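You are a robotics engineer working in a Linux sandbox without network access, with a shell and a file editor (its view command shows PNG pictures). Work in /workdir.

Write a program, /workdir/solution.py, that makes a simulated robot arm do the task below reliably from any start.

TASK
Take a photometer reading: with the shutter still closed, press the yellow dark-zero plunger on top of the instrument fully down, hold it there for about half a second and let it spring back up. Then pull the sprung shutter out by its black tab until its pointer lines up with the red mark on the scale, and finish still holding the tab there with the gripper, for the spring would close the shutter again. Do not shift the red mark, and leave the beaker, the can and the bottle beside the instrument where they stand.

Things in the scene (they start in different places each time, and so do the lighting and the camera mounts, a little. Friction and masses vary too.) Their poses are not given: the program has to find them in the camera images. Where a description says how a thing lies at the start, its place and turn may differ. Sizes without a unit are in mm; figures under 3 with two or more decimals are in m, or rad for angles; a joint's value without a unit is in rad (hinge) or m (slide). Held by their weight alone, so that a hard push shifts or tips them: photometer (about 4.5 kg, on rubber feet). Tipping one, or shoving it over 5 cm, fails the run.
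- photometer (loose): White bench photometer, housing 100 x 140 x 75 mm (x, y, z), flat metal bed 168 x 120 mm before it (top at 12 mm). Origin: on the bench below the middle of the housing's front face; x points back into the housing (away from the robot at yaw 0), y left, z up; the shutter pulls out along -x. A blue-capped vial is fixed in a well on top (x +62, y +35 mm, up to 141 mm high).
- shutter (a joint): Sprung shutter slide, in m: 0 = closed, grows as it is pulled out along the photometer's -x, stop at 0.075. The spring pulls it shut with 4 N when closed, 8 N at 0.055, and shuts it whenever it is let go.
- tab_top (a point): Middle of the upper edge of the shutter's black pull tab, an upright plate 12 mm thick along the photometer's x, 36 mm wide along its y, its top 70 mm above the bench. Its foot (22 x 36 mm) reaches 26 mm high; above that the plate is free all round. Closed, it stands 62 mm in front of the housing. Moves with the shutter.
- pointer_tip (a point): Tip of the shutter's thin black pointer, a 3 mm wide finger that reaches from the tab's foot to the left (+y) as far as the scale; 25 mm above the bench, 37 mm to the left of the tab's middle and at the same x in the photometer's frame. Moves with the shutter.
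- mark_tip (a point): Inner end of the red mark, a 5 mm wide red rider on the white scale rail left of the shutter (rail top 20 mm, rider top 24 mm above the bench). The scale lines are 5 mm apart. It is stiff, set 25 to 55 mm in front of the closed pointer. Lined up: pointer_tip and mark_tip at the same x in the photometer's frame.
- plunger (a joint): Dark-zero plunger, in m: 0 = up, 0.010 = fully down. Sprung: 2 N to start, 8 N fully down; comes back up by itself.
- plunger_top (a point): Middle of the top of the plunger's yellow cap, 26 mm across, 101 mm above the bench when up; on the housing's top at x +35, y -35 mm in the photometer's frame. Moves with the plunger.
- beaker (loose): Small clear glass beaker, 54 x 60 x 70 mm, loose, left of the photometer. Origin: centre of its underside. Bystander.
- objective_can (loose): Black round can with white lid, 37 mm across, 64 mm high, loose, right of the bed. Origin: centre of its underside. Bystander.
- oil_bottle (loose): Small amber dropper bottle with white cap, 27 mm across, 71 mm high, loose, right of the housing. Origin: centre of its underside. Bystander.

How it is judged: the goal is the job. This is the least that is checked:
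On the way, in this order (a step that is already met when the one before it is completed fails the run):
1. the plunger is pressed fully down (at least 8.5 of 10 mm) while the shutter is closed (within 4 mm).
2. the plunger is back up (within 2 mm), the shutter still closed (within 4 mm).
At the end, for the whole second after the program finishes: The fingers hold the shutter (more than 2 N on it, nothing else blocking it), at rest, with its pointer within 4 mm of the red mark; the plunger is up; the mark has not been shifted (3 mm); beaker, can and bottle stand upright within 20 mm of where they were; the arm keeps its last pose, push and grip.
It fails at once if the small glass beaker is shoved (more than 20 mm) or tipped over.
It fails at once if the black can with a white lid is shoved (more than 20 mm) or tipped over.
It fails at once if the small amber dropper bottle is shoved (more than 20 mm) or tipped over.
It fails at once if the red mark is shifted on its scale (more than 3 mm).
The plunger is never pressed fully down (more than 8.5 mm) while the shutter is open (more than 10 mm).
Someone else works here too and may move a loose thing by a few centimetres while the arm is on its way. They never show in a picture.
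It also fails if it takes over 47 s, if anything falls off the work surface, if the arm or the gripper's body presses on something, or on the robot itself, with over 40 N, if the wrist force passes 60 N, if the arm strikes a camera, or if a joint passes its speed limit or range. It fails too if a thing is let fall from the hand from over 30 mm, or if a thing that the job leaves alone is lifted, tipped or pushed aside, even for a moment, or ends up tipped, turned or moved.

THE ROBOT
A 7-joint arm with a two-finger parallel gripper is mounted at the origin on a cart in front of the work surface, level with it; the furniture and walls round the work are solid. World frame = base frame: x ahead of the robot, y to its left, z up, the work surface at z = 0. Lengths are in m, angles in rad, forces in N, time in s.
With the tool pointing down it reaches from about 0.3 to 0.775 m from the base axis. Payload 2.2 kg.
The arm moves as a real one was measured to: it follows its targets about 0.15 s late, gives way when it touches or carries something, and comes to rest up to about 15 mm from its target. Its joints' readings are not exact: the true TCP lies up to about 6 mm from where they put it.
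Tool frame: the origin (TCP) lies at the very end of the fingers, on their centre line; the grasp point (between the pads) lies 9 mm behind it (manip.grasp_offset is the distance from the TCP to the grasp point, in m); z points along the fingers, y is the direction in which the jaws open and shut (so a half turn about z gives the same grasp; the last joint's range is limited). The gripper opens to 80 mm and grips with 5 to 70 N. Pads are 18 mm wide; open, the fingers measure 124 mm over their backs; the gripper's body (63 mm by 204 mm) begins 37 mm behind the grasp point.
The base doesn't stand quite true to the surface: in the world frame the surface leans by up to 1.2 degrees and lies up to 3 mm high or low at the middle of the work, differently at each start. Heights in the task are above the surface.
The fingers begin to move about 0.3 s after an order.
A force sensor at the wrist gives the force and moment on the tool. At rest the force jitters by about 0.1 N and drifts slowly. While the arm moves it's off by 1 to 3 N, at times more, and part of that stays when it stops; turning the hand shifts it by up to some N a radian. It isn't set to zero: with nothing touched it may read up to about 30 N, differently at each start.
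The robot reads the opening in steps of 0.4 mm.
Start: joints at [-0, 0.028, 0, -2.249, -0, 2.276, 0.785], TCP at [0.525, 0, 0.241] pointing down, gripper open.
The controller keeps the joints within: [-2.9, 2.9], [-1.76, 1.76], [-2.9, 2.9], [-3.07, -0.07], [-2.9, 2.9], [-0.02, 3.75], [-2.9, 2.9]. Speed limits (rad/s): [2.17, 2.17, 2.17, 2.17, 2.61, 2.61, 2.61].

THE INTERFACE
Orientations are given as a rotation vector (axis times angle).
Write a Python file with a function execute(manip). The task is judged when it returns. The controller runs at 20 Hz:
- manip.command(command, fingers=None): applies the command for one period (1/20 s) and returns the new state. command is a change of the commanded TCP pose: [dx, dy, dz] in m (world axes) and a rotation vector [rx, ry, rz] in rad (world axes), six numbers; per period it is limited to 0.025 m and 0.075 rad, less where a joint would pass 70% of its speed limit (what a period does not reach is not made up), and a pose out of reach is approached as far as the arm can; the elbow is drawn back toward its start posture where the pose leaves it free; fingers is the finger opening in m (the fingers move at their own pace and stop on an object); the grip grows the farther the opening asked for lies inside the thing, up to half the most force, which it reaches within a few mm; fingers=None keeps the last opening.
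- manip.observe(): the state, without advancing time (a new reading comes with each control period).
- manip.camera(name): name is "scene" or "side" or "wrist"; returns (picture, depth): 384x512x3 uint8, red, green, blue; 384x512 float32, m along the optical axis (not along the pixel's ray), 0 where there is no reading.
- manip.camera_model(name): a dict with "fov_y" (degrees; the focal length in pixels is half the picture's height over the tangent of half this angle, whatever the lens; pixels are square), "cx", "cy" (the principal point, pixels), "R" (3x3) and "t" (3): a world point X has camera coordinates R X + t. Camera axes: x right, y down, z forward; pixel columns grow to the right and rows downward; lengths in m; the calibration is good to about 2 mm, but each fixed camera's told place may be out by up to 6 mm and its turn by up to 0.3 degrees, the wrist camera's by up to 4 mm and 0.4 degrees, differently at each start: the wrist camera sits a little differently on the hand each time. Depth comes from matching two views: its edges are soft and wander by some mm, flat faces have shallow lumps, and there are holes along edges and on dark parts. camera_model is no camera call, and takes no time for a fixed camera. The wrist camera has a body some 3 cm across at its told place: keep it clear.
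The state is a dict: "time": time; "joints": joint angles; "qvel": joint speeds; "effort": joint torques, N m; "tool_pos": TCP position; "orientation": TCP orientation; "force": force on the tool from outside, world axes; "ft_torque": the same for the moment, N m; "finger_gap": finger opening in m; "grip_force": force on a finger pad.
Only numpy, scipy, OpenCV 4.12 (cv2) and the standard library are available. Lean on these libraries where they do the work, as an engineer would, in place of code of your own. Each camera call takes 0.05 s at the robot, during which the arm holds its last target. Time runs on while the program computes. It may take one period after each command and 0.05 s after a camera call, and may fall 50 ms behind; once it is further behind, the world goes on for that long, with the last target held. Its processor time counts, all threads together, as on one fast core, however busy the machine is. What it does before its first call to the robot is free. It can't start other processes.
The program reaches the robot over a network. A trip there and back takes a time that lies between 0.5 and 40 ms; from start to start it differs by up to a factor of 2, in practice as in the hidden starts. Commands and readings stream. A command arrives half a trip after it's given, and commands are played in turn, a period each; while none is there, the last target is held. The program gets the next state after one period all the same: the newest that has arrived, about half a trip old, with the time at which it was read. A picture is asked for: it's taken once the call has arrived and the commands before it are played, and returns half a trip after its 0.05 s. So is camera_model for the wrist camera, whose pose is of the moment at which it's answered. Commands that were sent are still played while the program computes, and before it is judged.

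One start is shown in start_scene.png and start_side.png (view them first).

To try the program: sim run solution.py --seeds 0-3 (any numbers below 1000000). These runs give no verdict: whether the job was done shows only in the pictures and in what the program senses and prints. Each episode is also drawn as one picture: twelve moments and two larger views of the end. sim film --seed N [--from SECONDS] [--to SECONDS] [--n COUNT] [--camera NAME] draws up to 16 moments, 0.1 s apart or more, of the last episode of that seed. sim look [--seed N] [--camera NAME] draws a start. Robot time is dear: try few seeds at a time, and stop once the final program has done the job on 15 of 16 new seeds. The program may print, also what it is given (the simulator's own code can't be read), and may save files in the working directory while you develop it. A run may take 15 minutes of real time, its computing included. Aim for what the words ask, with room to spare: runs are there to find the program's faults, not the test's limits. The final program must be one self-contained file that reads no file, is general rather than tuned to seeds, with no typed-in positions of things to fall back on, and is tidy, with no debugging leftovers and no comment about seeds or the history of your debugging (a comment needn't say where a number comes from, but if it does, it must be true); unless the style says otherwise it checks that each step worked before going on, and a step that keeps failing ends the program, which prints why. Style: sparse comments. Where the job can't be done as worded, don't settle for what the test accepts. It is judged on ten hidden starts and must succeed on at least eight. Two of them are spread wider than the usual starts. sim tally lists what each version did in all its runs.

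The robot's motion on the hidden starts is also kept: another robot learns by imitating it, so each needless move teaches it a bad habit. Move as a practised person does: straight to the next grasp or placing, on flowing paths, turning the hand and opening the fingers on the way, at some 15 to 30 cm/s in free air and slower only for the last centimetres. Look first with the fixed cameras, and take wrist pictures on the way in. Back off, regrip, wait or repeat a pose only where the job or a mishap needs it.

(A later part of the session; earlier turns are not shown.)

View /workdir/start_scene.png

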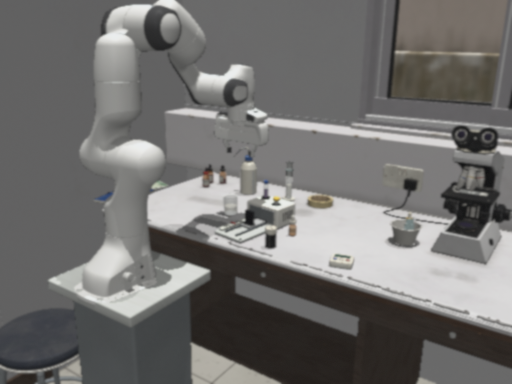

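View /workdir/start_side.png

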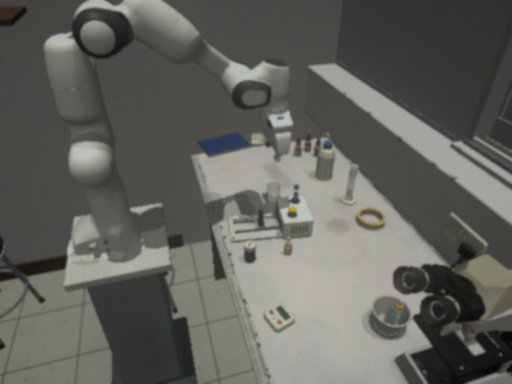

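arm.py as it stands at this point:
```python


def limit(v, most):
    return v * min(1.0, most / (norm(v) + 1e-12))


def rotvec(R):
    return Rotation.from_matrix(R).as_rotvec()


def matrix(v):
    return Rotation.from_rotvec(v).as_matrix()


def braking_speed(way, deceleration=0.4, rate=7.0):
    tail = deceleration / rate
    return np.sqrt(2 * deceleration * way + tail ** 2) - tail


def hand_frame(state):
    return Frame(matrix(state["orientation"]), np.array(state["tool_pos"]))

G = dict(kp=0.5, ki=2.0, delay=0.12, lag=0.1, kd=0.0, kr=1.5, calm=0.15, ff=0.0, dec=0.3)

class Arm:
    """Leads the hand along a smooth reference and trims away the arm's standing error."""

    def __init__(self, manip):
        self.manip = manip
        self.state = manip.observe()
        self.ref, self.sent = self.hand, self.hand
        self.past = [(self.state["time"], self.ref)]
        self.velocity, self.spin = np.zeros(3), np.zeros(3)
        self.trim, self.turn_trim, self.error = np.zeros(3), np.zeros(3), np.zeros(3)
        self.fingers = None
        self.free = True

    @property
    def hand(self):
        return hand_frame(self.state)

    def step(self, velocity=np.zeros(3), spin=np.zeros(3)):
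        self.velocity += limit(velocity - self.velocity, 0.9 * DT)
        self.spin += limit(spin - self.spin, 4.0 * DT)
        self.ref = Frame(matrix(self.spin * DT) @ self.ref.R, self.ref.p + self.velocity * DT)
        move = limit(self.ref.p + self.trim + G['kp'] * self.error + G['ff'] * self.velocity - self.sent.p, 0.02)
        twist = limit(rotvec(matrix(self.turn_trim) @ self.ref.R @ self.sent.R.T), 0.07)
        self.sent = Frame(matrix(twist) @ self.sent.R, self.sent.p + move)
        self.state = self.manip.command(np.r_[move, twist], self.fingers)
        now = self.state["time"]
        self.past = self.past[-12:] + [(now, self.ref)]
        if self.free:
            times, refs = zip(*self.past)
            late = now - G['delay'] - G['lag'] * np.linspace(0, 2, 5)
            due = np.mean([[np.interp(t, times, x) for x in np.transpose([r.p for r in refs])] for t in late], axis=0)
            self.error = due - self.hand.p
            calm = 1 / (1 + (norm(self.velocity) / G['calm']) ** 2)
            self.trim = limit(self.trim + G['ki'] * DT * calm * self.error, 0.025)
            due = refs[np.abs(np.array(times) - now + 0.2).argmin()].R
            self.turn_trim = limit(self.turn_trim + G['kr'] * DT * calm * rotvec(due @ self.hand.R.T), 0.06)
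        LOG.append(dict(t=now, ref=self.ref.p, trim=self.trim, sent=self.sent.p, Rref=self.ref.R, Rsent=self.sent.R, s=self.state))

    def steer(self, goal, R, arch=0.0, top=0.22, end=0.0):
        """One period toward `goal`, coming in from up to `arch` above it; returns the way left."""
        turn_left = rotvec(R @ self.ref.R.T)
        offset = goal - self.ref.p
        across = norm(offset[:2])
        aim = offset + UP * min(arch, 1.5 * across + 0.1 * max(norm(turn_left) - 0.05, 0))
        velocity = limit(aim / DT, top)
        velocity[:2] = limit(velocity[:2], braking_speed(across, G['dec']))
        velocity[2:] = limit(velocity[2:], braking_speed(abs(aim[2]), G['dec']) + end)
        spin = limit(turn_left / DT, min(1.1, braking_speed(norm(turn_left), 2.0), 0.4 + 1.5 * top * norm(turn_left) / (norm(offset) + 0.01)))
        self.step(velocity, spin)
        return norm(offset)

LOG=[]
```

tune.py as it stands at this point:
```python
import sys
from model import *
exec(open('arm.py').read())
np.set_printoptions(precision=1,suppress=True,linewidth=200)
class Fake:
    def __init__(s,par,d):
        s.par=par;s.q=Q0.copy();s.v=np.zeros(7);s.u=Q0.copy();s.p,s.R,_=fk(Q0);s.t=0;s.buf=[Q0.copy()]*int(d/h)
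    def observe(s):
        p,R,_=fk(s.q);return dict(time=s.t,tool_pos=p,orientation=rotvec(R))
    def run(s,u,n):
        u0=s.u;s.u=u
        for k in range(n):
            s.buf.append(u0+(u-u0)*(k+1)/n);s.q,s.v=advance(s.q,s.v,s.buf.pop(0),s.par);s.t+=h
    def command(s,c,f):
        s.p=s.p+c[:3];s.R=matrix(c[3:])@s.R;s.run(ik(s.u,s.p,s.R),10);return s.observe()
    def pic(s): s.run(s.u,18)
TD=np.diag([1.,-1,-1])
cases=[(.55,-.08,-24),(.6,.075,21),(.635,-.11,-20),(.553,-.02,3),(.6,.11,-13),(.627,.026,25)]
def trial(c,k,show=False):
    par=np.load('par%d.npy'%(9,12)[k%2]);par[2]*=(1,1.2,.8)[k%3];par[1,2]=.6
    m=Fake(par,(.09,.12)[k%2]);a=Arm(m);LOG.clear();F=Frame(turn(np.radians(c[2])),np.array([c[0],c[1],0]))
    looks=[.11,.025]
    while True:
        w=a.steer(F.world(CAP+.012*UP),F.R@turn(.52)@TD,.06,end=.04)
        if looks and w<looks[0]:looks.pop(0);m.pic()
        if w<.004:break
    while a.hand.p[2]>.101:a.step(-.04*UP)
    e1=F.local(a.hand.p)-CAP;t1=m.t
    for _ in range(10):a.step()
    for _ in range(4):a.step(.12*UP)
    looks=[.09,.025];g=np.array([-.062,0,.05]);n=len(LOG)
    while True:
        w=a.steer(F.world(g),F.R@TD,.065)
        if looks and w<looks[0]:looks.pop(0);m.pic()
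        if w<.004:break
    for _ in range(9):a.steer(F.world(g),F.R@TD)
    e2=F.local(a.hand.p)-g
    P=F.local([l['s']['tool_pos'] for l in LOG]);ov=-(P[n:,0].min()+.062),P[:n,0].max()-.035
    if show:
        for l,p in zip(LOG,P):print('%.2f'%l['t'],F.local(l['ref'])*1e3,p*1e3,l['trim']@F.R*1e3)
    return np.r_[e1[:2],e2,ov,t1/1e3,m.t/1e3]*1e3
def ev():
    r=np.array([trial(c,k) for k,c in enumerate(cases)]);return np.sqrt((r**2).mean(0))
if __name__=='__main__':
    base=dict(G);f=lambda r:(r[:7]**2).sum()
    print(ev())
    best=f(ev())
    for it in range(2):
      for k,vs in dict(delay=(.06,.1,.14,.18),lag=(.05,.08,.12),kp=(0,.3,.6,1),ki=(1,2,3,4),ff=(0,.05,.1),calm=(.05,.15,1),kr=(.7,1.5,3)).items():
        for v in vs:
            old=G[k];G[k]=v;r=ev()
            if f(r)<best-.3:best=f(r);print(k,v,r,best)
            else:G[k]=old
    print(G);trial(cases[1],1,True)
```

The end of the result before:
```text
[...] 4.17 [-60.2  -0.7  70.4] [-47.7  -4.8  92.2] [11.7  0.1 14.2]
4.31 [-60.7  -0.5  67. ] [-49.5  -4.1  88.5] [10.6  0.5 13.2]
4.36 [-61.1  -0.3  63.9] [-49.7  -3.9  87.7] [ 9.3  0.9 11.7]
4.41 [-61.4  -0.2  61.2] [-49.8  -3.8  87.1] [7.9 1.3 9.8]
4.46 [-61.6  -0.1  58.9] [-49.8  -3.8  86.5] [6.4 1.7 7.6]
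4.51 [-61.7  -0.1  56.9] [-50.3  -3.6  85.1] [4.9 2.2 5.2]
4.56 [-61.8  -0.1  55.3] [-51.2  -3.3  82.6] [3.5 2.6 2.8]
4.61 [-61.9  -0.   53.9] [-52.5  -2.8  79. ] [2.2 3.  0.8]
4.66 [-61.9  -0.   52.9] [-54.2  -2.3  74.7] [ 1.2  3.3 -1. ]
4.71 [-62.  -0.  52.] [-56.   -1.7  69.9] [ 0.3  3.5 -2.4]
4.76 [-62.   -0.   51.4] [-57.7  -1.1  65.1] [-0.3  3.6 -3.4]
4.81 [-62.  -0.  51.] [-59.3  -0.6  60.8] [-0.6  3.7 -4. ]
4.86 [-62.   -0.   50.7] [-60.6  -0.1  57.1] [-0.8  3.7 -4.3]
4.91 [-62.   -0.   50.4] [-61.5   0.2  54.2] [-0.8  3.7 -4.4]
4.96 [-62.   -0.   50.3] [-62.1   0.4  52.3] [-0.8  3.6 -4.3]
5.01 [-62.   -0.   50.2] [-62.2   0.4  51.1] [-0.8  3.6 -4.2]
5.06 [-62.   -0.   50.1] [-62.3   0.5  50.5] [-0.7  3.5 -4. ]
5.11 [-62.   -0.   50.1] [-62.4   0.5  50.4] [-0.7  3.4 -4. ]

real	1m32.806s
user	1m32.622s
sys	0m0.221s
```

```bash
cd /workdir; python3 - <<'E'
s=open('arm.py').read()
s=s.replace("def step(self, velocity=np.zeros(3), spin=np.zeros(3)):","def step(self, velocity=np.zeros(3), spin=np.zeros(3), dt=DT):")
s=s.replace("0.9 * DT","1.0 * dt").replace("4.0 * DT","4.0 * dt").replace("self.spin * DT","self.spin * dt").replace("self.velocity * DT","self.velocity * dt")
s=s.replace("G['ff'] * self.velocity","G['ff'] * self.velocity + G['drag'] * np.tanh(self.velocity / 0.03)")
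s=s.replace("top=0.22, end=0.0):","top=0.25, end=0.0, dt=DT):").replace("self.step(velocity, spin)","self.step(velocity, spin, dt)").replace("limit(aim / DT, top)","limit(aim / dt, top)").replace("turn_left / DT","turn_left / dt")
s=s.replace("rate=7.0","rate=10.0").replace("dec=0.3","dec=0.4, drag=0.003, pre=0.04")
open('arm.py','w').write(s)
s=open('tune.py').read()
s=s.replace("""    looks=[.11,.025]
    while True:
        w=a.steer(F.world(CAP+.012*UP),F.R@turn(.52)@TD,.06,end=.04)
        if looks and w<looks[0]:looks.pop(0);m.pic()
        if w<.004:break
""","""    def go(looks,*A,**K):
        w=1;after=0
        while w>.004:
            due=looks and w<looks[0]
            w=a.steer(*A,dt=DT+G['pre']*(bool(due) or after),**K);after=0
            if due:looks.pop(0);m.pic();after=1
    go([.12,.035],F.world(CAP+.012*UP),F.R@turn(.52)@TD,.06,end=.04)
""").replace("""    looks=[.09,.025];g=np.array([-.062,0,.05]);n=len(LOG)
    while True:
        w=a.steer(F.world(g),F.R@TD,.065)
        if looks and w<looks[0]:looks.pop(0);m.pic()
        if w<.004:break
""","""    g=np.array([-.062,0,.05]);n=len(LOG)
    go([.055],F.world(g),F.R@TD,.065)
""").replace("    return np.r_[e1[:2],e2,ov,t1/1e3,m.t/1e3]*1e3","""    T=np.array([l['t'] for l in LOG]);Rf=F.local([l['ref'] for l in LOG])
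    tr=min(np.sqrt(((np.array([np.interp(T-d,T,x) for x in Rf.T]).T-P)**2).sum(1).mean()) for d in(.12,.16,.2,.24,.28))
    V=np.diff(P,axis=0)/np.diff(T)[:,None];ac=np.sqrt((np.diff(V,axis=0)**2).sum(1).mean())
    return np.r_[e1[:2],e2,ov,tr,ac/5,t1/1e3,m.t/1e3]*1e3""")
s=s[:s.index("    base=")]+"""    f=lambda r:(r[:9]**2).sum()
    G.update(delay=.12,lag=.1,kp=.3,ki=2,calm=.3)
    r=ev();best=f(r);print(r,best)
    for it in range(3):
      for k,d in dict(delay=.02,kp=.2,ki=.7,ff=.03,drag=.002,pre=.02,lag=.03,kr=.7).items():
        for sg in(1,-1):
            old=G[k];G[k]=max(0,old+sg*d);r=ev()
            if f(r)<best-.2:best=f(r);print(k,G[k],r,best);break
            else:G[k]=old
    print(G);trial(cases[1],1,True)
"""
open('tune.py','w').write(s)
E
time python3 tune.py
```

```text
[3.9 0.5 2.1 2.7 2.9 5.2 5.2 7.9 5.3 1.9 4.3] 179.72540693352263
delay 0.13999999999999999 [3.5 0.7 1.2 2.9 1.4 2.7 4.3 7.6 5.1 1.9 4.4] 135.05258726629563
kp 0.5 [3.  1.3 0.6 2.3 0.9 2.1 4.  7.  5.3 1.9 4.3] 114.44924579536026
ki 1.3 [2.9 1.4 1.1 2.7 0.5 0.9 3.6 6.7 5.3 1.9 4.4] 106.55373980888112
ff 0.03 [2.2 1.6 1.7 2.8 1.9 1.4 2.8 6.9 5.2 1.9 4.4] 106.34678779594039
drag 0.005 [2.  1.9 1.5 2.6 1.2 1.4 2.5 6.9 5.3 1.9 4.3] 101.6142704947532
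kr 0.8 [1.8 1.7 1.1 2.7 1.1 1.2 2.4 7.  5.2 1.9 4.3] 99.85128202310275
kp 0.7 [1.5 1.6 1.2 2.  0.9 1.1 2.1 6.6 5.4 1.9 4.3] 89.36574540294345
ki 0.6000000000000001 [1.4 1.9 0.9 2.2 1.  1.  2.  6.3 5.5 1.9 4.3] 86.88686284047414
kr 1.5 [1.6 2.  0.7 2.  0.8 0.9 2.  6.2 5.5 1.9 4.3] 85.71941370669262
ki 0 [1.5 2.2 0.7 1.5 1.1 1.1 1.9 6.1 5.6 1.8 4.3] 84.90714167444956
{'kp': 0.7, 'ki': 0, 'delay': 0.13999999999999999, 'lag': 0.1, 'kd': 0.0, 'kr': 1.5, 'calm': 0.3, 'ff': 0.03, 'dec': 0.4, 'drag': 0.005, 'pre': 0.04}
0.05 [-94.9 -42.9 239.7] [-97.1 -43.1 240.9] [0. 0. 0.]
0.10 [-90.4 -42.7 237.4] [-97.1 -43.1 240.9] [0. 0. 0.]
0.15 [-83.8 -42.3 234. ] [-97.1 -43.1 240.8] [0. 0. 0.]
0.20 [-74.9 -41.7 229.4] [-96.6 -43.3 240.7] [0. 0. 0.]
0.25 [-63.8 -41.  223.7] [-94.8 -43.8 239.8] [0. 0. 0.]
0.30 [-52.7 -40.4 218. ] [-91.3 -43.7 237.6] [0. 0. 0.]
0.35 [-41.6 -39.7 212.3] [-85.5 -42.4 234.1] [0. 0. 0.]
0.40 [-31.  -39.  206.6] [-77.6 -40.4 229.1] [0. 0. 0.]
0.45 [-21.4 -38.4 201. ] [-68.4 -38.2 222.6] [0. 0. 0.]
0.50 [ -5.6 -37.5 191. ] [-58.6 -36.5 215. ] [0. 0. 0.]
0.64 [  7.4 -36.7 181.9] [-30.6 -33.  193. ] [0. 0. 0.]
0.69 [ 13.1 -36.3 178.1] [-21.3 -32.5 185.7] [0. 0. 0.]
0.74 [ 18.  -36.  173.1] [-14.5 -33.  179.6] [0. 0. 0.]
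0.79 [ 22.2 -35.8 167. ] [ -7.5 -33.  175.4] [0. 0. 0.]
0.84 [ 25.6 -35.6 160.2] [  0.9 -31.2 173.1] [0. 0. 0.]
0.89 [ 28.4 -35.4 153.2] [  9.1 -29.  171.5] [0. 0. 0.]
0.94 [ 30.5 -35.3 146.1] [ 16.2 -27.8 169.4] [0. 0. 0.]
0.99 [ 32.1 -35.2 139.3] [ 21.7 -27.7 166.1] [0. 0. 0.]
1.04 [ 34.2 -35.1 127.5] [ 25.5 -28.9 161. ] [0. 0. 0.]
1.18 [ 34.8 -35.  117.5] [ 28.  -34.7 140.1] [0. 0. 0.]
1.23 [ 34.9 -35.  114. ] [ 28.1 -35.6 132.3] [0. 0. 0.]
1.28 [ 35.  -35.  112.9] [ 28.6 -35.9 126.4] [0. 0. 0.]
1.33 [ 35.  -35.  110.9] [ 29.5 -35.9 121.8] [0. 0. 0.]
1.38 [ 35.  -35.  108.9] [ 30.7 -35.3 118.2] [0. 0. 0.]
1.43 [ 35.  -35.  106.9] [ 31.8 -34.6 115.7] [0. 0. 0.]
1.48 [ 35.  -35.  104.9] [ 32.7 -34.4 114. ] [0. 0. 0.]
1.53 [ 35.  -35.  102.9] [ 33.4 -34.6 112.4] [0. 0. 0.]
1.58 [ 35.  -35.  100.9] [ 34.1 -34.7 110.8] [0. 0. 0.]
1.63 [ 35.  -35.   98.9] [ 34.7 -34.8 109.3] [0. 0. 0.]
1.68 [ 35.  -35.   96.9] [ 35.3 -34.9 107.6] [0. 0. 0.]
1.73 [ 35.  -35.   94.9] [ 35.8 -34.9 105.9] [0. 0. 0.]
1.78 [ 35.  -35.   92.9] [ 36.2 -34.9 104.2] [0. 0. 0.]
1.83 [ 35.  -35.   90.9] [ 36.4 -34.8 102.3] [0. 0. 0.]
1.88 [ 35.  -35.   88.9] [ 36.5 -34.7 100.3] [0. 0. 0.]
1.93 [ 35.  -35.   88.9] [ 36.5 -34.5  98.2] [0. 0. 0.]
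1.98 [ 35.  -35.   88.9] [ 36.4 -34.4  96.1] [0. 0. 0.]
2.03 [ 35.  -35.   88.9] [ 36.2 -34.2  94.1] [0. 0. 0.]
2.08 [ 35.  -35.   88.9] [ 36.1 -34.1  92.9] [0. 0. 0.]
2.13 [ 35.  -35.   88.9] [ 36.  -34.1  92.7] [0. 0. 0.]
2.18 [ 35.  -35.   88.9] [ 36.  -34.1  92.7] [0. 0. 0.]
2.23 [ 35.  -35.   88.9] [ 36.  -34.1  92.7] [0. 0. 0.]
2.28 [ 35.  -35.   88.9] [ 36.  -34.1  92.7] [0. 0. 0.]
2.33 [ 35.  -35.   88.9] [ 36.  -34.1  92.7] [0. 0. 0.]
2.38 [ 35.  -35.   88.9] [ 36.  -34.1  92.7] [0. 0. 0.]
2.43 [ 35.  -35.   91.4] [ 36.  -34.   92.5] [0. 0. 0.]
2.48 [ 35.  -35.   96.4] [ 35.9 -34.   92.3] [0. 0. 0.]
2.53 [ 35.  -35.  102.4] [ 35.8 -34.   92.2] [0. 0. 0.]
2.58 [ 35.  -35.  108.4] [ 35.9 -34.   92.2] [0. 0. 0.]
2.63 [ 32.8 -34.2 113.5] [ 36.  -34.1  92.3] [0. 0. 0.]
2.68 [ 28.5 -32.7 117.4] [ 36.1 -34.1  92.4] [0. 0. 0.]
2.73 [ 22.2 -30.4 120.1] [ 36.3 -34.2  93.4] [0. 0. 0.]
2.78 [ 13.9 -27.4 121.4] [ 36.1 -34.3  96.1] [0. 0. 0.]
2.83 [  4.1 -23.9 120.8] [ 34.7 -33.9 100.3] [0. 0. 0.]
2.88 [ -5.3 -20.5 119.8] [ 31.6 -33.1 105.5] [0. 0. 0.]
2.93 [-14.  -17.3 118.8] [ 26.  -32.8 110.7] [0. 0. 0.]
2.98 [-21.8 -14.5 117.9] [ 17.4 -32.3 114.5] [0. 0. 0.]
3.03 [-28.8 -12.  117. ] [  7.  -30.4 116.4] [0. 0. 0.]
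3.08 [-35.   -9.7 116.3] [ -3.8 -27.  117.2] [0. 0. 0.]
3.13 [-40.6  -7.7 113.2] [-13.8 -22.7 117. ] [0. 0. 0.]
3.18 [-45.4  -6.  108.3] [-22.7 -17.9 116.1] [0. 0. 0.]
3.23 [-49.4  -4.6 102.6] [-30.2 -13.4 114.5] [0. 0. 0.]
3.28 [-52.7  -3.3  96.6] [-36.8  -9.8 111.6] [0. 0. 0.]
3.33 [-57.6  -1.6  85.5] [-42.8  -7.4 107. ] [0. 0. 0.]
3.47 [-60.4  -0.6  75. ] [-54.6  -6.   94.6] [0. 0. 0.]
3.52 [-61.1  -0.3  70. ] [-56.8  -5.9  91.5] [0. 0. 0.]
3.57 [-61.5  -0.2  65.6] [-58.   -5.6  89.3] [0. 0. 0.]
3.62 [-61.7  -0.1  61.8] [-58.7  -5.2  86.7] [0. 0. 0.]
3.67 [-61.9  -0.1  58.6] [-59.1  -4.3  83.3] [0. 0. 0.]
3.72 [-61.9  -0.   56.1] [-59.5  -3.   78.8] [0. 0. 0.]
3.77 [-62.   -0.   54.1] [-60.   -2.   73.2] [0. 0. 0.]
3.82 [-62.   -0.   52.6] [-60.9  -1.4  67.1] [0. 0. 0.]
3.87 [-62.   -0.   51.6] [-61.9  -1.1  61.1] [0. 0. 0.]
3.92 [-62.   -0.   50.9] [-62.8  -0.8  55.8] [0. 0. 0.]
3.97 [-62.   -0.   50.5] [-63.3  -0.5  52. ] [0. 0. 0.]
4.02 [-62.   -0.   50.3] [-63.3  -0.4  50. ] [0. 0. 0.]
4.07 [-62.   -0.   50.1] [-62.8  -0.4  49.7] [0. 0. 0.]
4.12 [-62.   -0.   50.1] [-62.4  -0.5  49.8] [0. 0. 0.]
4.17 [-62.  -0.  50.] [-62.3  -0.5  49.8] [0. 0. 0.]
4.22 [-62.  -0.  50.] [-62.3  -0.5  49.8] [0. 0. 0.]
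4.27 [-62.  -0.  50.] [-62.5  -0.5  49.8] [0. 0. 0.]
4.32 [-62.  -0.  50.] [-62.6  -0.4  49.6] [0. 0. 0.]

real	1m18.304s
user	1m16.397s
sys	0m0.405s
```

```bash
cd /workdir; cat > solution.py <<'E'
"""Photometer reading: press the dark-zero plunger, then hold the shutter open at the red mark."""
from functools import cache

import cv2
import numpy as np
from numpy.linalg import norm
from scipy.optimize import least_squares
from scipy.spatial.transform import Rotation

cv2.setNumThreads(1)

DT = 0.05
UP = np.array([0.0, 0.0, 1.0])
STILL = np.zeros(3)
TOOL_DOWN = np.diag([1.0, -1.0, -1.0])

# In the photometer's frame.
HOUSING_MID = np.array([0.050, 0.0, 0.0])
HOUSING_TOP = 0.075
CAP = np.array([0.035, -0.035, 0.101])
TAB_X = -0.062
TAB_WIDTH = 0.036
SCALE_Z = 0.0245
GRIP = np.array([TAB_X - 0.0015, 0.0, 0.050])

PRESS_TURN = np.radians(30)  # keeps the gripper's body clear of the vial
PRESS_FORCE = 12.5
BUMP_FORCE = 10.0
ARM_LAG = 0.24
PICTURE_STALL = 0.08
PAD_FRONT = 0.0085
RIM_INSET = 0.002
CELL = 0.005


class Failure(Exception):
    """Ends the program."""


class Mishap(Exception):
    """The step can be tried again."""


def limit(v, most):
    return v * min(1.0, most / (norm(v) + 1e-12))


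def rotvec(R):
    return Rotation.from_matrix(R).as_rotvec()


def matrix(v):
    return Rotation.from_rotvec(v).as_matrix()


def turn(angle):
    return matrix(UP * angle)


class Frame:
    def __init__(self, R, p):
        self.R, self.p = R, p

    def world(self, x):
        return np.asarray(x) @ self.R.T + self.p

    def local(self, x):
        return (np.asarray(x) - self.p) @ self.R

    def moved(self, shift, yaw=0.0):
        return Frame(self.R @ turn(yaw), self.world(shift))

    def toward(self, other, share):
        return Frame(matrix(share * rotvec(other.R @ self.R.T)) @ self.R, self.p + share * (other.p - self.p))


class View:
    """A colour and depth picture with its camera's frame."""

    def __init__(self, picture, model):
        self.rgb, depth = picture
        self.depth = cv2.medianBlur(depth, 3)
        self.frame = Frame(model["R"].T, -model["R"].T @ model["t"])
        f = depth.shape[0] / 2 / np.tan(np.radians(model["fov_y"]) / 2)
        self.K = np.array([[f, 0, model["cx"]], [0, f, model["cy"]], [0, 0, 1]])

    def points(self, frame, step=1):
        """The picture's points in `frame`; NaN where there is no depth."""
        z = self.depth[::step, ::step]
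        z = np.where(z > 0, z, np.float32("nan"))
        v, u = (i * step for i in np.indices(z.shape, np.float32, sparse=True))
        M = np.column_stack([frame.R.T @ self.frame.R @ np.linalg.inv(self.K), frame.local(self.frame.p)])
        return cv2.transform(cv2.merge([u * z, v * z, z]), M)

    def yellow(self):
        return cv2.inRange(cv2.cvtColor(self.rgb, cv2.COLOR_RGB2HSV), (18, 110, 40), (38, 255, 255))

    def overhead(self, frame, corner, size, pitch):
        """The picture laid flat on a level plane of `frame`: columns along x, rows along y."""
        axes = self.frame.R.T @ frame.R[:, :2] * pitch
        H = self.K @ np.column_stack([axes, self.frame.local(frame.world(corner))])
        return cv2.warpPerspective(self.rgb, H, size, flags=cv2.INTER_LINEAR | cv2.WARP_INVERSE_MAP).astype(float)


def camera_error(view, hand):
    """Where the wrist camera puts the open finger pads, less where they are, in the tool frame."""
    x, y, z = view.points(hand).reshape(-1, 3).T
    pads = (np.abs(x) < 0.016) & (np.abs(z + 0.010) < 0.005) & (np.abs(np.abs(y) - 0.044) < 0.012)
    left, right = y[pads & (y > 0)], y[pads & (y < 0)]
    if min(len(left), len(right)) < 30:
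        return np.zeros(3)
    middle = (np.percentile(left, 20) + np.percentile(right, 80)) / 2
    return limit(np.array([np.percentile(x[pads], 80) - PAD_FRONT, middle, 0.0]), 0.005)


def find_bench(view):
    points = view.points(Frame(np.eye(3), np.zeros(3)), step=6).reshape(-1, 3)
    points = points[np.abs(points[:, 2]) < 0.025]
    A = np.column_stack([points[:, :2], np.ones(len(points))])
    fit = least_squares(lambda c: A @ c - points[:, 2], np.zeros(3), loss="cauchy", f_scale=0.001).x
    tilt = Rotation.align_vectors([[-fit[0], -fit[1], 1.0]], [UP])[0]
    return Frame(tilt.as_matrix(), fit[2] * UP)


def outside_housing(points):
    """Signed distance from the housing's outline."""
    return np.maximum(np.abs(points[..., 0] - 0.050) - 0.050, np.abs(points[..., 1]) - 0.070)


@cache
def housing_template(degrees):
    grid = np.moveaxis(np.mgrid[-19:20, -19:20], 0, -1) * CELL
    distance = outside_housing(grid @ turn(np.radians(degrees))[:2, :2] + HOUSING_MID[:2])
    return 2 * (distance < 0).astype(np.float32) - (distance < 0.012)


def match_housing(points, frame, turns):
    """Searches round `frame` for the housing's top among `points` (given in it): (score, frame)."""
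    reach = 12
    n = len(housing_template(0)) // 2 + reach
    index = np.rint((points[:, :2] - HOUSING_MID[:2]) / CELL) + n
    z = points[:, 2]
    keep = (np.abs(index[:, 0] - n) <= n) & (np.abs(index[:, 1] - n) <= n) & (z < HOUSING_TOP + 0.012)
    evidence = np.zeros((2 * n + 1,) * 2, np.float32)
    evidence[tuple(index[keep & (z < HOUSING_TOP - 0.030)].astype(int).T)] = -1
    evidence[tuple(index[keep & (z > HOUSING_TOP - 0.015)].astype(int).T)] = 1
    scores = np.array([cv2.matchTemplate(evidence, housing_template(t), cv2.TM_CCORR) for t in turns])
    scores -= 1.5 * norm(np.mgrid[-reach:reach + 1, -reach:reach + 1], axis=0)  # in doubt, stay put
    k, i, j = np.unravel_index(scores.argmax(), scores.shape)
    middle = HOUSING_MID + CELL * np.array([i - reach, j - reach, 0])
    found = frame.moved(middle, np.radians(turns[k])).moved(-HOUSING_MID)
    return scores.max() / (housing_template(0) > 0).sum(), found


def find_photometer(views, bench):
    """Rough frame from the yellow spot at cap height that has the housing round it, or None."""
    clouds = [view.points(bench) for view in views]
    spots = []
    for view, points in zip(views, clouds):
        eye = bench.local(view.frame.p)
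        mask = view.yellow() * (np.abs(points[..., 2] - 0.095) < 0.03)
        for outline in cv2.findContours(mask, cv2.RETR_EXTERNAL, cv2.CHAIN_APPROX_NONE)[0]:
            ray = points[outline[:, 0, 1], outline[:, 0, 0]].mean(axis=0) - eye
            spot = eye + ray * (CAP[2] - 0.004 - eye[2]) / ray[2]
            if len(outline) >= 4 and norm(spot[:2]) < 0.82 and all(norm(spot - s) > 0.025 for s in spots):
                spots.append(spot)
    best, found = 0.5, None
    for spot in spots:
        origin = (spot - CAP) * [1, 1, 0]
        near = np.vstack([c[cv2.inRange(c, spot - 0.16, spot + 0.16) > 0] for c in clouds])
        score, frame = match_housing(near - origin, bench.moved(origin), range(-60, 61, 6))
        if score > best and norm(frame.local(bench.world(spot)) - CAP) < 0.04:
            best, found = score, frame
    return found


def track_photometer(view, frame):
    """`frame` refitted to the outline of the housing's top in a wrist picture, or None."""
    points = view.points(frame, step=4).reshape(-1, 3)
    near = (outside_housing(points) < 0.02) & (np.abs(points[:, 2] - HOUSING_TOP) < 0.015)
    if near.sum() < 100:
        return None
    rise = UP * (np.median(points[near, 2]) - HOUSING_TOP)
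    frame = match_housing(points - rise, frame.moved(rise), range(-24, 25, 6))[1]

    points = view.points(frame, step=2)
    z = points[..., 2]
    top = cv2.morphologyEx((np.abs(z - HOUSING_TOP) < 0.005).astype(np.uint8), cv2.MORPH_OPEN, None)
    drop = cv2.dilate((z < HOUSING_TOP - 0.010).astype(np.uint8), None, iterations=3)
    rim = points[(top > cv2.erode(top, None)) & (drop > 0), :2]
    rim = rim[np.abs(outside_housing(rim)) < 0.014]
    if len(rim) < 50:
        return None

    def misfit(q):
        return np.append(outside_housing((rim - q[:2]) @ turn(q[2])[:2, :2]) + RIM_INSET, q * [0.1, 0.1, 0.01])

    fit = least_squares(misfit, np.zeros(3), loss="soft_l1", f_scale=0.001, x_scale=[1, 1, 10], ftol=1e-4, max_nfev=15)
    if np.median(np.abs(fit.fun)) > 0.002:
        return None
    return frame.moved([fit.x[0], fit.x[1], 0.0], fit.x[2])


def plunger_travel(view, frame):
    """How far the cap's top is below its rest height, or None if it does not show."""
    points = view.points(frame, step=2)[cv2.erode(view.yellow(), None)[::2, ::2] > 0]
    points = points[norm(points - CAP, axis=1) < 0.025]
    return CAP[2] - np.percentile(points[:, 2], 65) if len(points) >= 15 else None


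def read_scale(view, frame, pointer_near):
    """x of the pointer and of the red mark in the photometer's frame; None for one not seen."""
    pitch, x0, y0 = 0.0005, -0.145, 0.022
    flat = view.overhead(frame, [x0, y0, SCALE_Z], (210, 76), pitch)
    xs = x0 + pitch * np.arange(flat.shape[1])

    # The camera looks from +x, so a thing's -x edge is the one that shows without a side face.
    def middle(profile, width):
        peak = profile.argmax()
        half = profile[peak] / 2
        below = np.flatnonzero(profile[:peak] < half)
        if not len(below) or (profile > half).sum() * pitch < 0.7 * width:
            return None
        edge = slice(below[-1], below[-1] + 2)
        return np.interp(half, profile[edge], xs[edge]) + width / 2

    red = np.clip(flat[..., 0] - flat[..., 1:].max(axis=-1), 0, None)
    rows = np.flatnonzero((red > 0.35 * flat[..., 0] + 6).sum(axis=1) >= 5)
    inner, mark = round((0.0375 - y0) / pitch), None
    if len(rows) >= 14 and 12 <= rows[0] <= inner + 12:
        inner = rows[0]
        mark = middle(red[inner + 3:inner + 20].mean(axis=0), 0.005)

    grey = flat[inner - 12:inner - 4].mean(axis=(0, 2))
    ground = cv2.morphologyEx(grey[None], cv2.MORPH_CLOSE, np.ones((1, 21), np.uint8))[0]
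    dark = (ground - grey) / (ground + 10) * (np.abs(xs - pointer_near) < 0.012)
    return middle(dark, 0.003) if dark.max() > 0.3 else None, mark


def braking_speed(way, deceleration=0.4):
    tail = deceleration / 10
    return np.sqrt(2 * deceleration * way + tail ** 2) - tail


class Arm:
    """Leads the hand along a smooth reference; in free air it also corrects the arm's sag and drag."""

    def __init__(self, manip):
        self.manip = manip
        self.state = manip.observe()
        self.ref = self.sent = self.hand
        self.past = [(self.state["time"], self.ref)]
        self.velocity = self.spin = self.correction = self.trim = self.turn_trim = STILL
        self.rest_force = np.array(self.state["force"])
        self.fingers = None
        self.touching = False

    @property
    def hand(self):
        return Frame(matrix(self.state["orientation"]), np.array(self.state["tool_pos"]))

    @property
    def force(self):
        return self.state["force"] - self.rest_force

    def ref_before(self, seconds):
        times, refs = zip(*self.past)
        share, i = np.modf(np.interp(self.state["time"] - seconds, times, range(len(times))))
        return refs[int(i)].toward(refs[min(int(i) + 1, len(refs) - 1)], share)

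    def correct(self):
        hand = self.hand
        due = [self.ref_before(ARM_LAG + spread) for spread in (-0.08, 0.0, 0.08)]
        error = np.mean([frame.p for frame in due], axis=0) - hand.p
        self.trim = limit(self.trim + 0.8 * DT * error, 0.015)
        self.turn_trim = limit(self.turn_trim + 1.2 * DT * limit(rotvec(due[1].R @ hand.R.T), 0.03), 0.06)
        wanted = self.trim + 0.7 * error + 0.03 * self.velocity + 0.005 * np.tanh(self.velocity / 0.03)
        self.correction = self.correction + limit(wanted - self.correction, 0.004)
        self.rest_force = self.rest_force + 0.1 * limit(self.force, 3.0)

    def step(self, velocity=STILL, spin=STILL, dt=DT):
        self.velocity = self.velocity + limit(velocity - self.velocity, 1.0 * dt)
        self.spin = self.spin + limit(spin - self.spin, 4.0 * dt)
        self.ref = Frame(matrix(self.spin * dt) @ self.ref.R, self.ref.p + self.velocity * dt)
        if not self.touching:
            self.correct()
        move = limit(self.ref.p + self.correction - self.sent.p, 0.018)
        twist = limit(rotvec(matrix(self.turn_trim) @ self.ref.R @ self.sent.R.T), 0.07)
        self.sent = Frame(matrix(twist) @ self.sent.R, self.sent.p + move)
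        self.state = self.manip.command(np.r_[move, twist], self.fingers)
        self.past = self.past[-12:] + [(self.state["time"], self.ref)]

    def steer(self, goal, R, arch=0.0, end_speed=0.0, dt=DT):
        """One period toward `goal`, coming in from up to `arch` above it; returns the way left."""
        turn_left = rotvec(R @ self.ref.R.T)
        offset = goal - self.ref.p
        across, angle = norm(offset[:2]), norm(turn_left)
        aim = offset + UP * min(arch, 1.5 * across + 0.1 * max(angle - 0.05, 0))
        velocity = limit(aim / dt, 0.25)
        velocity[:2] = limit(velocity[:2], braking_speed(across))
        velocity[2:] = limit(velocity[2:], braking_speed(abs(aim[2])) + end_speed)
        rate = min(1.1, braking_speed(angle, 2.0), 0.4 + 0.38 * angle / (norm(offset) + 0.01))
        self.step(velocity, limit(turn_left / dt, rate), dt)
        return norm(goal - self.ref.p)

    def wait(self, seconds):
        for _ in range(round(seconds / DT)):
            self.step()

    def slide(self, axis, distance):
        """Moves the hand itself by `distance` along `axis`, however much the arm gives way."""
        goal = self.hand.p @ axis + distance
        for _ in range(60):
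            left = goal - self.hand.p @ axis
            under_way = (self.ref.p - self.ref_before(ARM_LAG).p) @ axis
            rest = (left - under_way) * np.sign(distance)
            if rest < 0.0005 and abs(under_way) < 0.0005:
                return
            if norm(self.force) > 30:
                raise Failure("the shutter is stuck")
            self.step(axis * np.sign(distance) * min(0.10, braking_speed(max(rest, 0), 0.3)))


class Job:
    def __init__(self, manip):
        self.manip = manip
        self.arm = Arm(manip)
        self.mark = None
        fixed = self.fixed_views()
        picture = manip.camera("wrist")
        self.wrist_model = manip.camera_model("wrist")
        wrist, hand = View(picture, self.wrist_model), self.arm.hand
        self.mount = Frame(hand.R.T @ wrist.frame.R, hand.local(wrist.frame.p) - camera_error(wrist, hand))
        wrist.frame.p = hand.world(self.mount.p)
        self.bench = find_bench(wrist)
        self.frame = find_photometer(fixed + [wrist], self.bench) or find_photometer(self.fixed_views(), self.bench)
        if self.frame is None:
            raise Failure("the photometer is not to be seen")
        self.update(wrist)

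    def fixed_views(self):
        return [View(self.manip.camera(name), self.manip.camera_model(name)) for name in ("side", "scene")]

    def picture(self):
        """A wrist picture, placed where the hand was as the camera call's period began."""
        arm = self.arm
        start, hand = arm.state["time"], arm.hand
        view = View(self.manip.camera("wrist"), self.wrist_model)
        arm.state = self.manip.observe()
        hand = hand.toward(arm.hand, 1 - DT / max(arm.state["time"] - start, DT))
        view.frame = Frame(hand.R @ self.mount.R, hand.world(self.mount.p))
        return view

    def update(self, view):
        """Refits the photometer and the mark; returns how far it has moved, or None if not seen."""
        frame = track_photometer(view, self.frame)
        if frame is None:
            return None
        moved = max(norm(frame.world(p) - self.frame.world(p)) for p in (CAP, GRIP))
        self.frame = frame
        pointer, mark = read_scale(view, frame, TAB_X)
        if pointer and mark and 0.020 < pointer - mark < 0.060:
            self.mark = TAB_X + mark - pointer
        return moved

    def tool(self, yaw=0.0):
        return self.frame.R @ turn(yaw) @ TOOL_DOWN

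    def height(self):
        return self.frame.local(self.arm.hand.p)[2]

    def check_free(self):
        if norm(self.arm.force) > BUMP_FORCE:
            raise Mishap("the hand met something on its way")

    def approach(self, point, yaw, looks, end_speed=0.0):
        """Glides to a point of the photometer, with pictures at the distances `looks`; returns the last."""
        looks, way, since = list(looks), np.inf, 3
        for _ in range(140):
            due = bool(looks) and way < looks[0] and since >= 3
            dt = DT + PICTURE_STALL / 2 * (due or since == 0)
            way = self.arm.steer(self.frame.world(point), self.tool(yaw), 0.062, end_speed, dt)
            self.check_free()
            since += 1
            if due:
                view, since = self.picture(), 0
                moved = self.update(view)
                if len(looks) > 1 or (moved is not None and moved < 0.012):
                    looks.pop(0)
                elif moved is None:
                    raise Mishap("the photometer is not where it was")
                way = np.inf
            elif way < 0.006 and not looks:
                return view
        raise Mishap("the hand did not arrive")

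    def rise(self, height):
        arm = self.arm
        for _ in range(40):
            if self.height() > height:
                break
            arm.step(0.13 * self.frame.R[:, 2])
        arm.touching = False

    def press(self):
        arm = self.arm
        arm.fingers = 0.0
        self.approach(CAP + 0.010 * UP, PRESS_TURN, (0.12, 0.03), end_speed=0.04)
        while arm.force[2] < PRESS_FORCE:
            depth = CAP[2] - self.height()
            at = self.frame.local(arm.ref.p)
            if depth > 0.018 or at[2] < CAP[2] - 0.050:
                raise Mishap("the fingers missed the plunger")
            arm.touching |= depth > -0.003
            arm.step(self.frame.R @ np.r_[5 * (CAP - at)[:2], -0.05])
        arm.touching = True
        arm.wait(0.15)
        view = self.picture()
        self.update(view)
        travel = plunger_travel(view, self.frame)
        if travel is None or travel < 0.008:
            raise Mishap("the plunger did not go fully down")
        arm.wait(0.1)
        self.rise(self.height() + 0.005)

    def grasp(self):
        arm = self.arm
        arm.fingers = TAB_WIDTH + 0.026
        view = self.approach(GRIP, 0.0, (0.06,))
        if (plunger_travel(view, self.frame) or 0.0) > 0.003:
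            raise Mishap("the plunger has not come back up")
        if self.mark is None:
            raise Mishap("the red mark is not to be seen")
        arm.fingers = TAB_WIDTH - 0.012
        for _ in range(30):
            arm.touching |= arm.state["finger_gap"] < TAB_WIDTH + 0.008
            arm.steer(self.frame.world(GRIP), self.tool())
            if not arm.touching:
                self.check_free()
            elif self.holding():
                return
        raise Mishap("the fingers missed the tab")

    def holding(self):
        return abs(self.arm.state["finger_gap"] - TAB_WIDTH) < 0.003 and self.arm.state["grip_force"] > 15

    def pull(self):
        self.grasp()
        pointer, mark = TAB_X, self.mark
        for _ in range(4):
            self.arm.slide(self.frame.R[:, 0], mark - pointer)
            if not self.holding():
                raise Mishap("the tab slipped from the fingers")
            pointer, seen = read_scale(self.picture(), self.frame, mark)
            if pointer is None:
                raise Failure("the pointer is not to be seen near the mark")
            mark = seen or mark
            if abs(mark - pointer) < 0.0015:
                print(f"Holding the shutter with its pointer {abs(mark - pointer) * 1000:.1f} mm from the mark.")
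                return
        raise Failure("the pointer would not settle at the mark")

    def back_off(self):
        """Lifts the hand clear and finds the photometer anew."""
        arm = self.arm
        if self.height() < HOUSING_TOP:
            arm.fingers = TAB_WIDTH + 0.026
            if arm.state["grip_force"] > 1:
                arm.wait(0.5)
        self.rise(0.135)
        arm.wait(0.4)
        arm.rest_force = np.array(arm.state["force"])
        view = self.picture()
        if self.update(view) is None:
            self.frame = find_photometer(self.fixed_views() + [view], self.bench) or self.frame

    def attempt(self, step):
        for tries_left in (2, 1, 0):
            try:
                return step()
            except Mishap as mishap:
                self.back_off()
                if not tries_left:
                    raise Failure(mishap) from None
                print(f"Trying again: {mishap}.")


def execute(manip):
    for degrees in range(-60, 61, 6):
        housing_template(degrees)
    try:
        job = Job(manip)
        job.attempt(job.press)
        job.attempt(job.pull)
    except Failure as failure:
        print(f"Stopped: {failure}.")
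E
cat > wrap.py <<'E'

import pickle, traceback, time
LOG, PICS = [], []
_step, _update, _picture, _execute, _init = Arm.step, Job.update, Job.picture, execute, Job.__init__
J = []
def step(self, *a, **k):
    _step(self, *a, **k)
    LOG.append(dict(t=self.state['time'], ref=self.ref.p, trim=self.correction, sent=self.sent.p, Rref=self.ref.R, Rsent=self.sent.R, s=self.state, F=self.force, touch=self.touching))
def update(self, v):
    r = _update(self, v)
    if not PICS: PICS.append(dict(v=v, t=0)); J.append(self)
    PICS[-1].update(frame=self.frame if r is not None or len(PICS)==1 else None, mark=self.mark, moved=r)
    return r
def picture(self):
    t = self.arm.state['time']; v = _picture(self)
    PICS.append(dict(v=v, t=t, frame=None, fr0=self.frame, hand=self.arm.hand.p)); return v
Arm.step, Job.update, Job.picture = step, update, picture
def execute(manip):
    try: _execute(manip)
    except Exception: traceback.print_exc()
    j = J[0]; tend = j.arm.state['time']; p0 = j.arm.hand.p
    n = len(PICS)
    j.arm.touching = True; j.arm.wait(1.0); v = j.picture()
    f = lambda x: None if x is None else round(float(x) * 1e3, 1)
    np.set_printoptions(precision=1, suppress=True)
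    print('end %.2f' % tend, 'after 1s', [f(x) for x in read_scale(v, j.frame, j.mark)], 'drift', (j.arm.hand.p - p0) * 1e3, 'F', j.arm.force @ j.frame.R, 'grip', j.arm.state['grip_force'])
    F = PICS[0]['frame']
    print('start', F.p * 1e3, round(np.degrees(rotvec(F.R))[2]))
    for p in PICS:
        G = p['frame']
        if G: print(' t %.2f' % p['t'], F.local(G.p) * 1e3, '%.1f' % np.degrees(rotvec(F.R.T @ G.R))[2], 'moved', f(p['moved']), 'mark', f(p['mark']), 'plunger', f(plunger_travel(p['v'], G)), 'hand', G.local(p.get('hand', G.p)) * 1e3)
        v = p.pop('v'); p['view'] = (v.rgb, v.depth, v.K, v.frame.R, v.frame.p); p['tag'] = ''
        for k in ('frame', 'fr0'):
            if p.get(k): p[k] = (p[k].R, p[k].p)
    k = [l for l in LOG if l['s']['grip_force'] > 15]
    if k: print(' grasp at', j.frame.local(k[0]['s']['tool_pos']) * 1e3, k[0]['F'] @ j.frame.R)
    nm = 'data/r%d.pkl' % round(abs(LOG[0]['s']['force'][0]) * 1e4)
    pickle.dump((LOG, PICS), open(nm, 'wb')); print(nm)
E
cat solution.py wrap.py > exp.py; sim run exp.py --seeds 1-3
```

```text
seed 1: ran (8.95 s, 0.17 s of it while the program computed)
  peaks (forces smoothed over 0.04 s; joint_speed as a share of its limit): {'wrist_N': 15.95, 'joint_speed': 0.46}
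  printed:
    Holding the shutter with its pointer 0.5 mm from the mark.
    end 6.54 after 1s [-95.4, -95.7] drift [-0.2 -0.1  0. ] F [6.6 1.4 1.7] grip 34.92745399475098
    start [600.   71.9  -0.7] 21
     t 0.00 [0. 0. 0.] 0.0 moved 8.2 mark -95.8 plunger -0.1 hand [0. 0. 0.]
     t 0.92 [ 0.   0.1 -0.2] 0.5 moved 0.6 mark -95.3 plunger -0.2 hand [-44.  -31.3 210.9]
     t 1.51 [ 1.4  2.1 -1.9] 0.6 moved 3.0 mark -95.2 plunger -0.1 hand [ 22.7 -34.2 146.1]
     t 2.51 [ 1.7  4.6 -0.2] 0.2 moved 3.3 mark -94.7 plunger 10.2 hand [ 32.5 -38.3  90.3]
     t 3.81 [1.4 4.5 0.9] 0.6 moved 1.3 mark -95.5 plunger -0.0 hand [-44.9 -10.9 105.6]
     grasp at [-66.    1.3  52.7] [-9.7 -0.6  6.8]
    data/r15369.pkl
seed 2: ran (9.39 s, 0.17 s of it while the program computed)
  peaks (forces smoothed over 0.04 s; joint_speed as a share of its limit): {'wrist_N': 21.95, 'joint_speed': 0.44}
  printed:
    Holding the shutter with its pointer 1.1 mm from the mark.
    end 6.98 after 1s [-105.9, -106.6] drift [-0.2  0.2 -0. ] F [7.5 0.1 3.3] grip 35.00142753124237
    start [ 637.1 -112.7    2. ] -20
     t 0.00 [0. 0. 0.] 0.0 moved 14.0 mark -104.4 plunger -0.1 hand [0. 0. 0.]
     t 1.16 [ 0.2 -1.2 -1.7] 0.0 moved 2.2 mark -103.9 plunger 0.0 hand [-44.2  13.9 201. ]
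     t 1.70 [ 0.3  1.1 -4.9] 0.1 moved 4.0 mark -103.8 plunger -0.1 hand [ 23.1 -33.4 141.3]
     t 2.90 [-0.4  1.8 -4.8] -0.0 moved 1.1 mark -103.6 plunger 10.2 hand [ 31.5 -36.8  91.2]
     t 4.25 [-0.3  1.5 -2.8] 0.2 moved 2.0 mark -103.9 plunger -0.0 hand [-45.1  -4.2 103.4]
     grasp at [-65.3   1.8  53.4] [ 0.  -4.3  1.2]
    data/r4698.pkl
seed 3: ran (8.72 s)
  peaks (forces smoothed over 0.04 s; joint_speed as a share of its limit): {'wrist_N': 20.22, 'joint_speed': 0.46}
  printed:
    Holding the shutter with its pointer 1.1 mm from the mark.
    end 6.32 after 1s [-88.9, -89.7] drift [-0.2 -0.   0. ] F [6.7 0.5 1.3] grip 34.8461651802063
    start [552.5 -21.4   1.7] 4
     t 0.00 [0. 0. 0.] 0.0 moved 3.2 mark -88.5 plunger 0.2 hand [0. 0. 0.]
     t 0.58 [ 0.6  0.3 -1. ] -0.3 moved 1.3 mark -88.9 plunger 0.2 hand [-11.7   2.4 222.7]
     t 1.12 [ 0.4  1.2 -1.5] -0.1 moved 1.2 mark -88.8 plunger 0.1 hand [ 28.3 -29.  144.1]
     t 2.31 [ 0.2  3.5 -2.2] -0.3 moved 2.6 mark -88.6 plunger 10.7 hand [ 33.5 -35.1  88.8]
     t 3.64 [ 0.1  4.  -1.3] 0.3 moved 1.3 mark -88.6 plunger 0.2 hand [-42.9  -8.7 104.6]
     grasp at [-65.3   1.6  52.8] [-2.7 -7.9  1.4]
    data/r52386.pkl
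seed 1 drawn, picture: /workdir/pics/film_13_1.png
seed 2 drawn, picture: /workdir/pics/film_13_2.png
seed 3 drawn, picture: /workdir/pics/film_13_3.png
3 run
```

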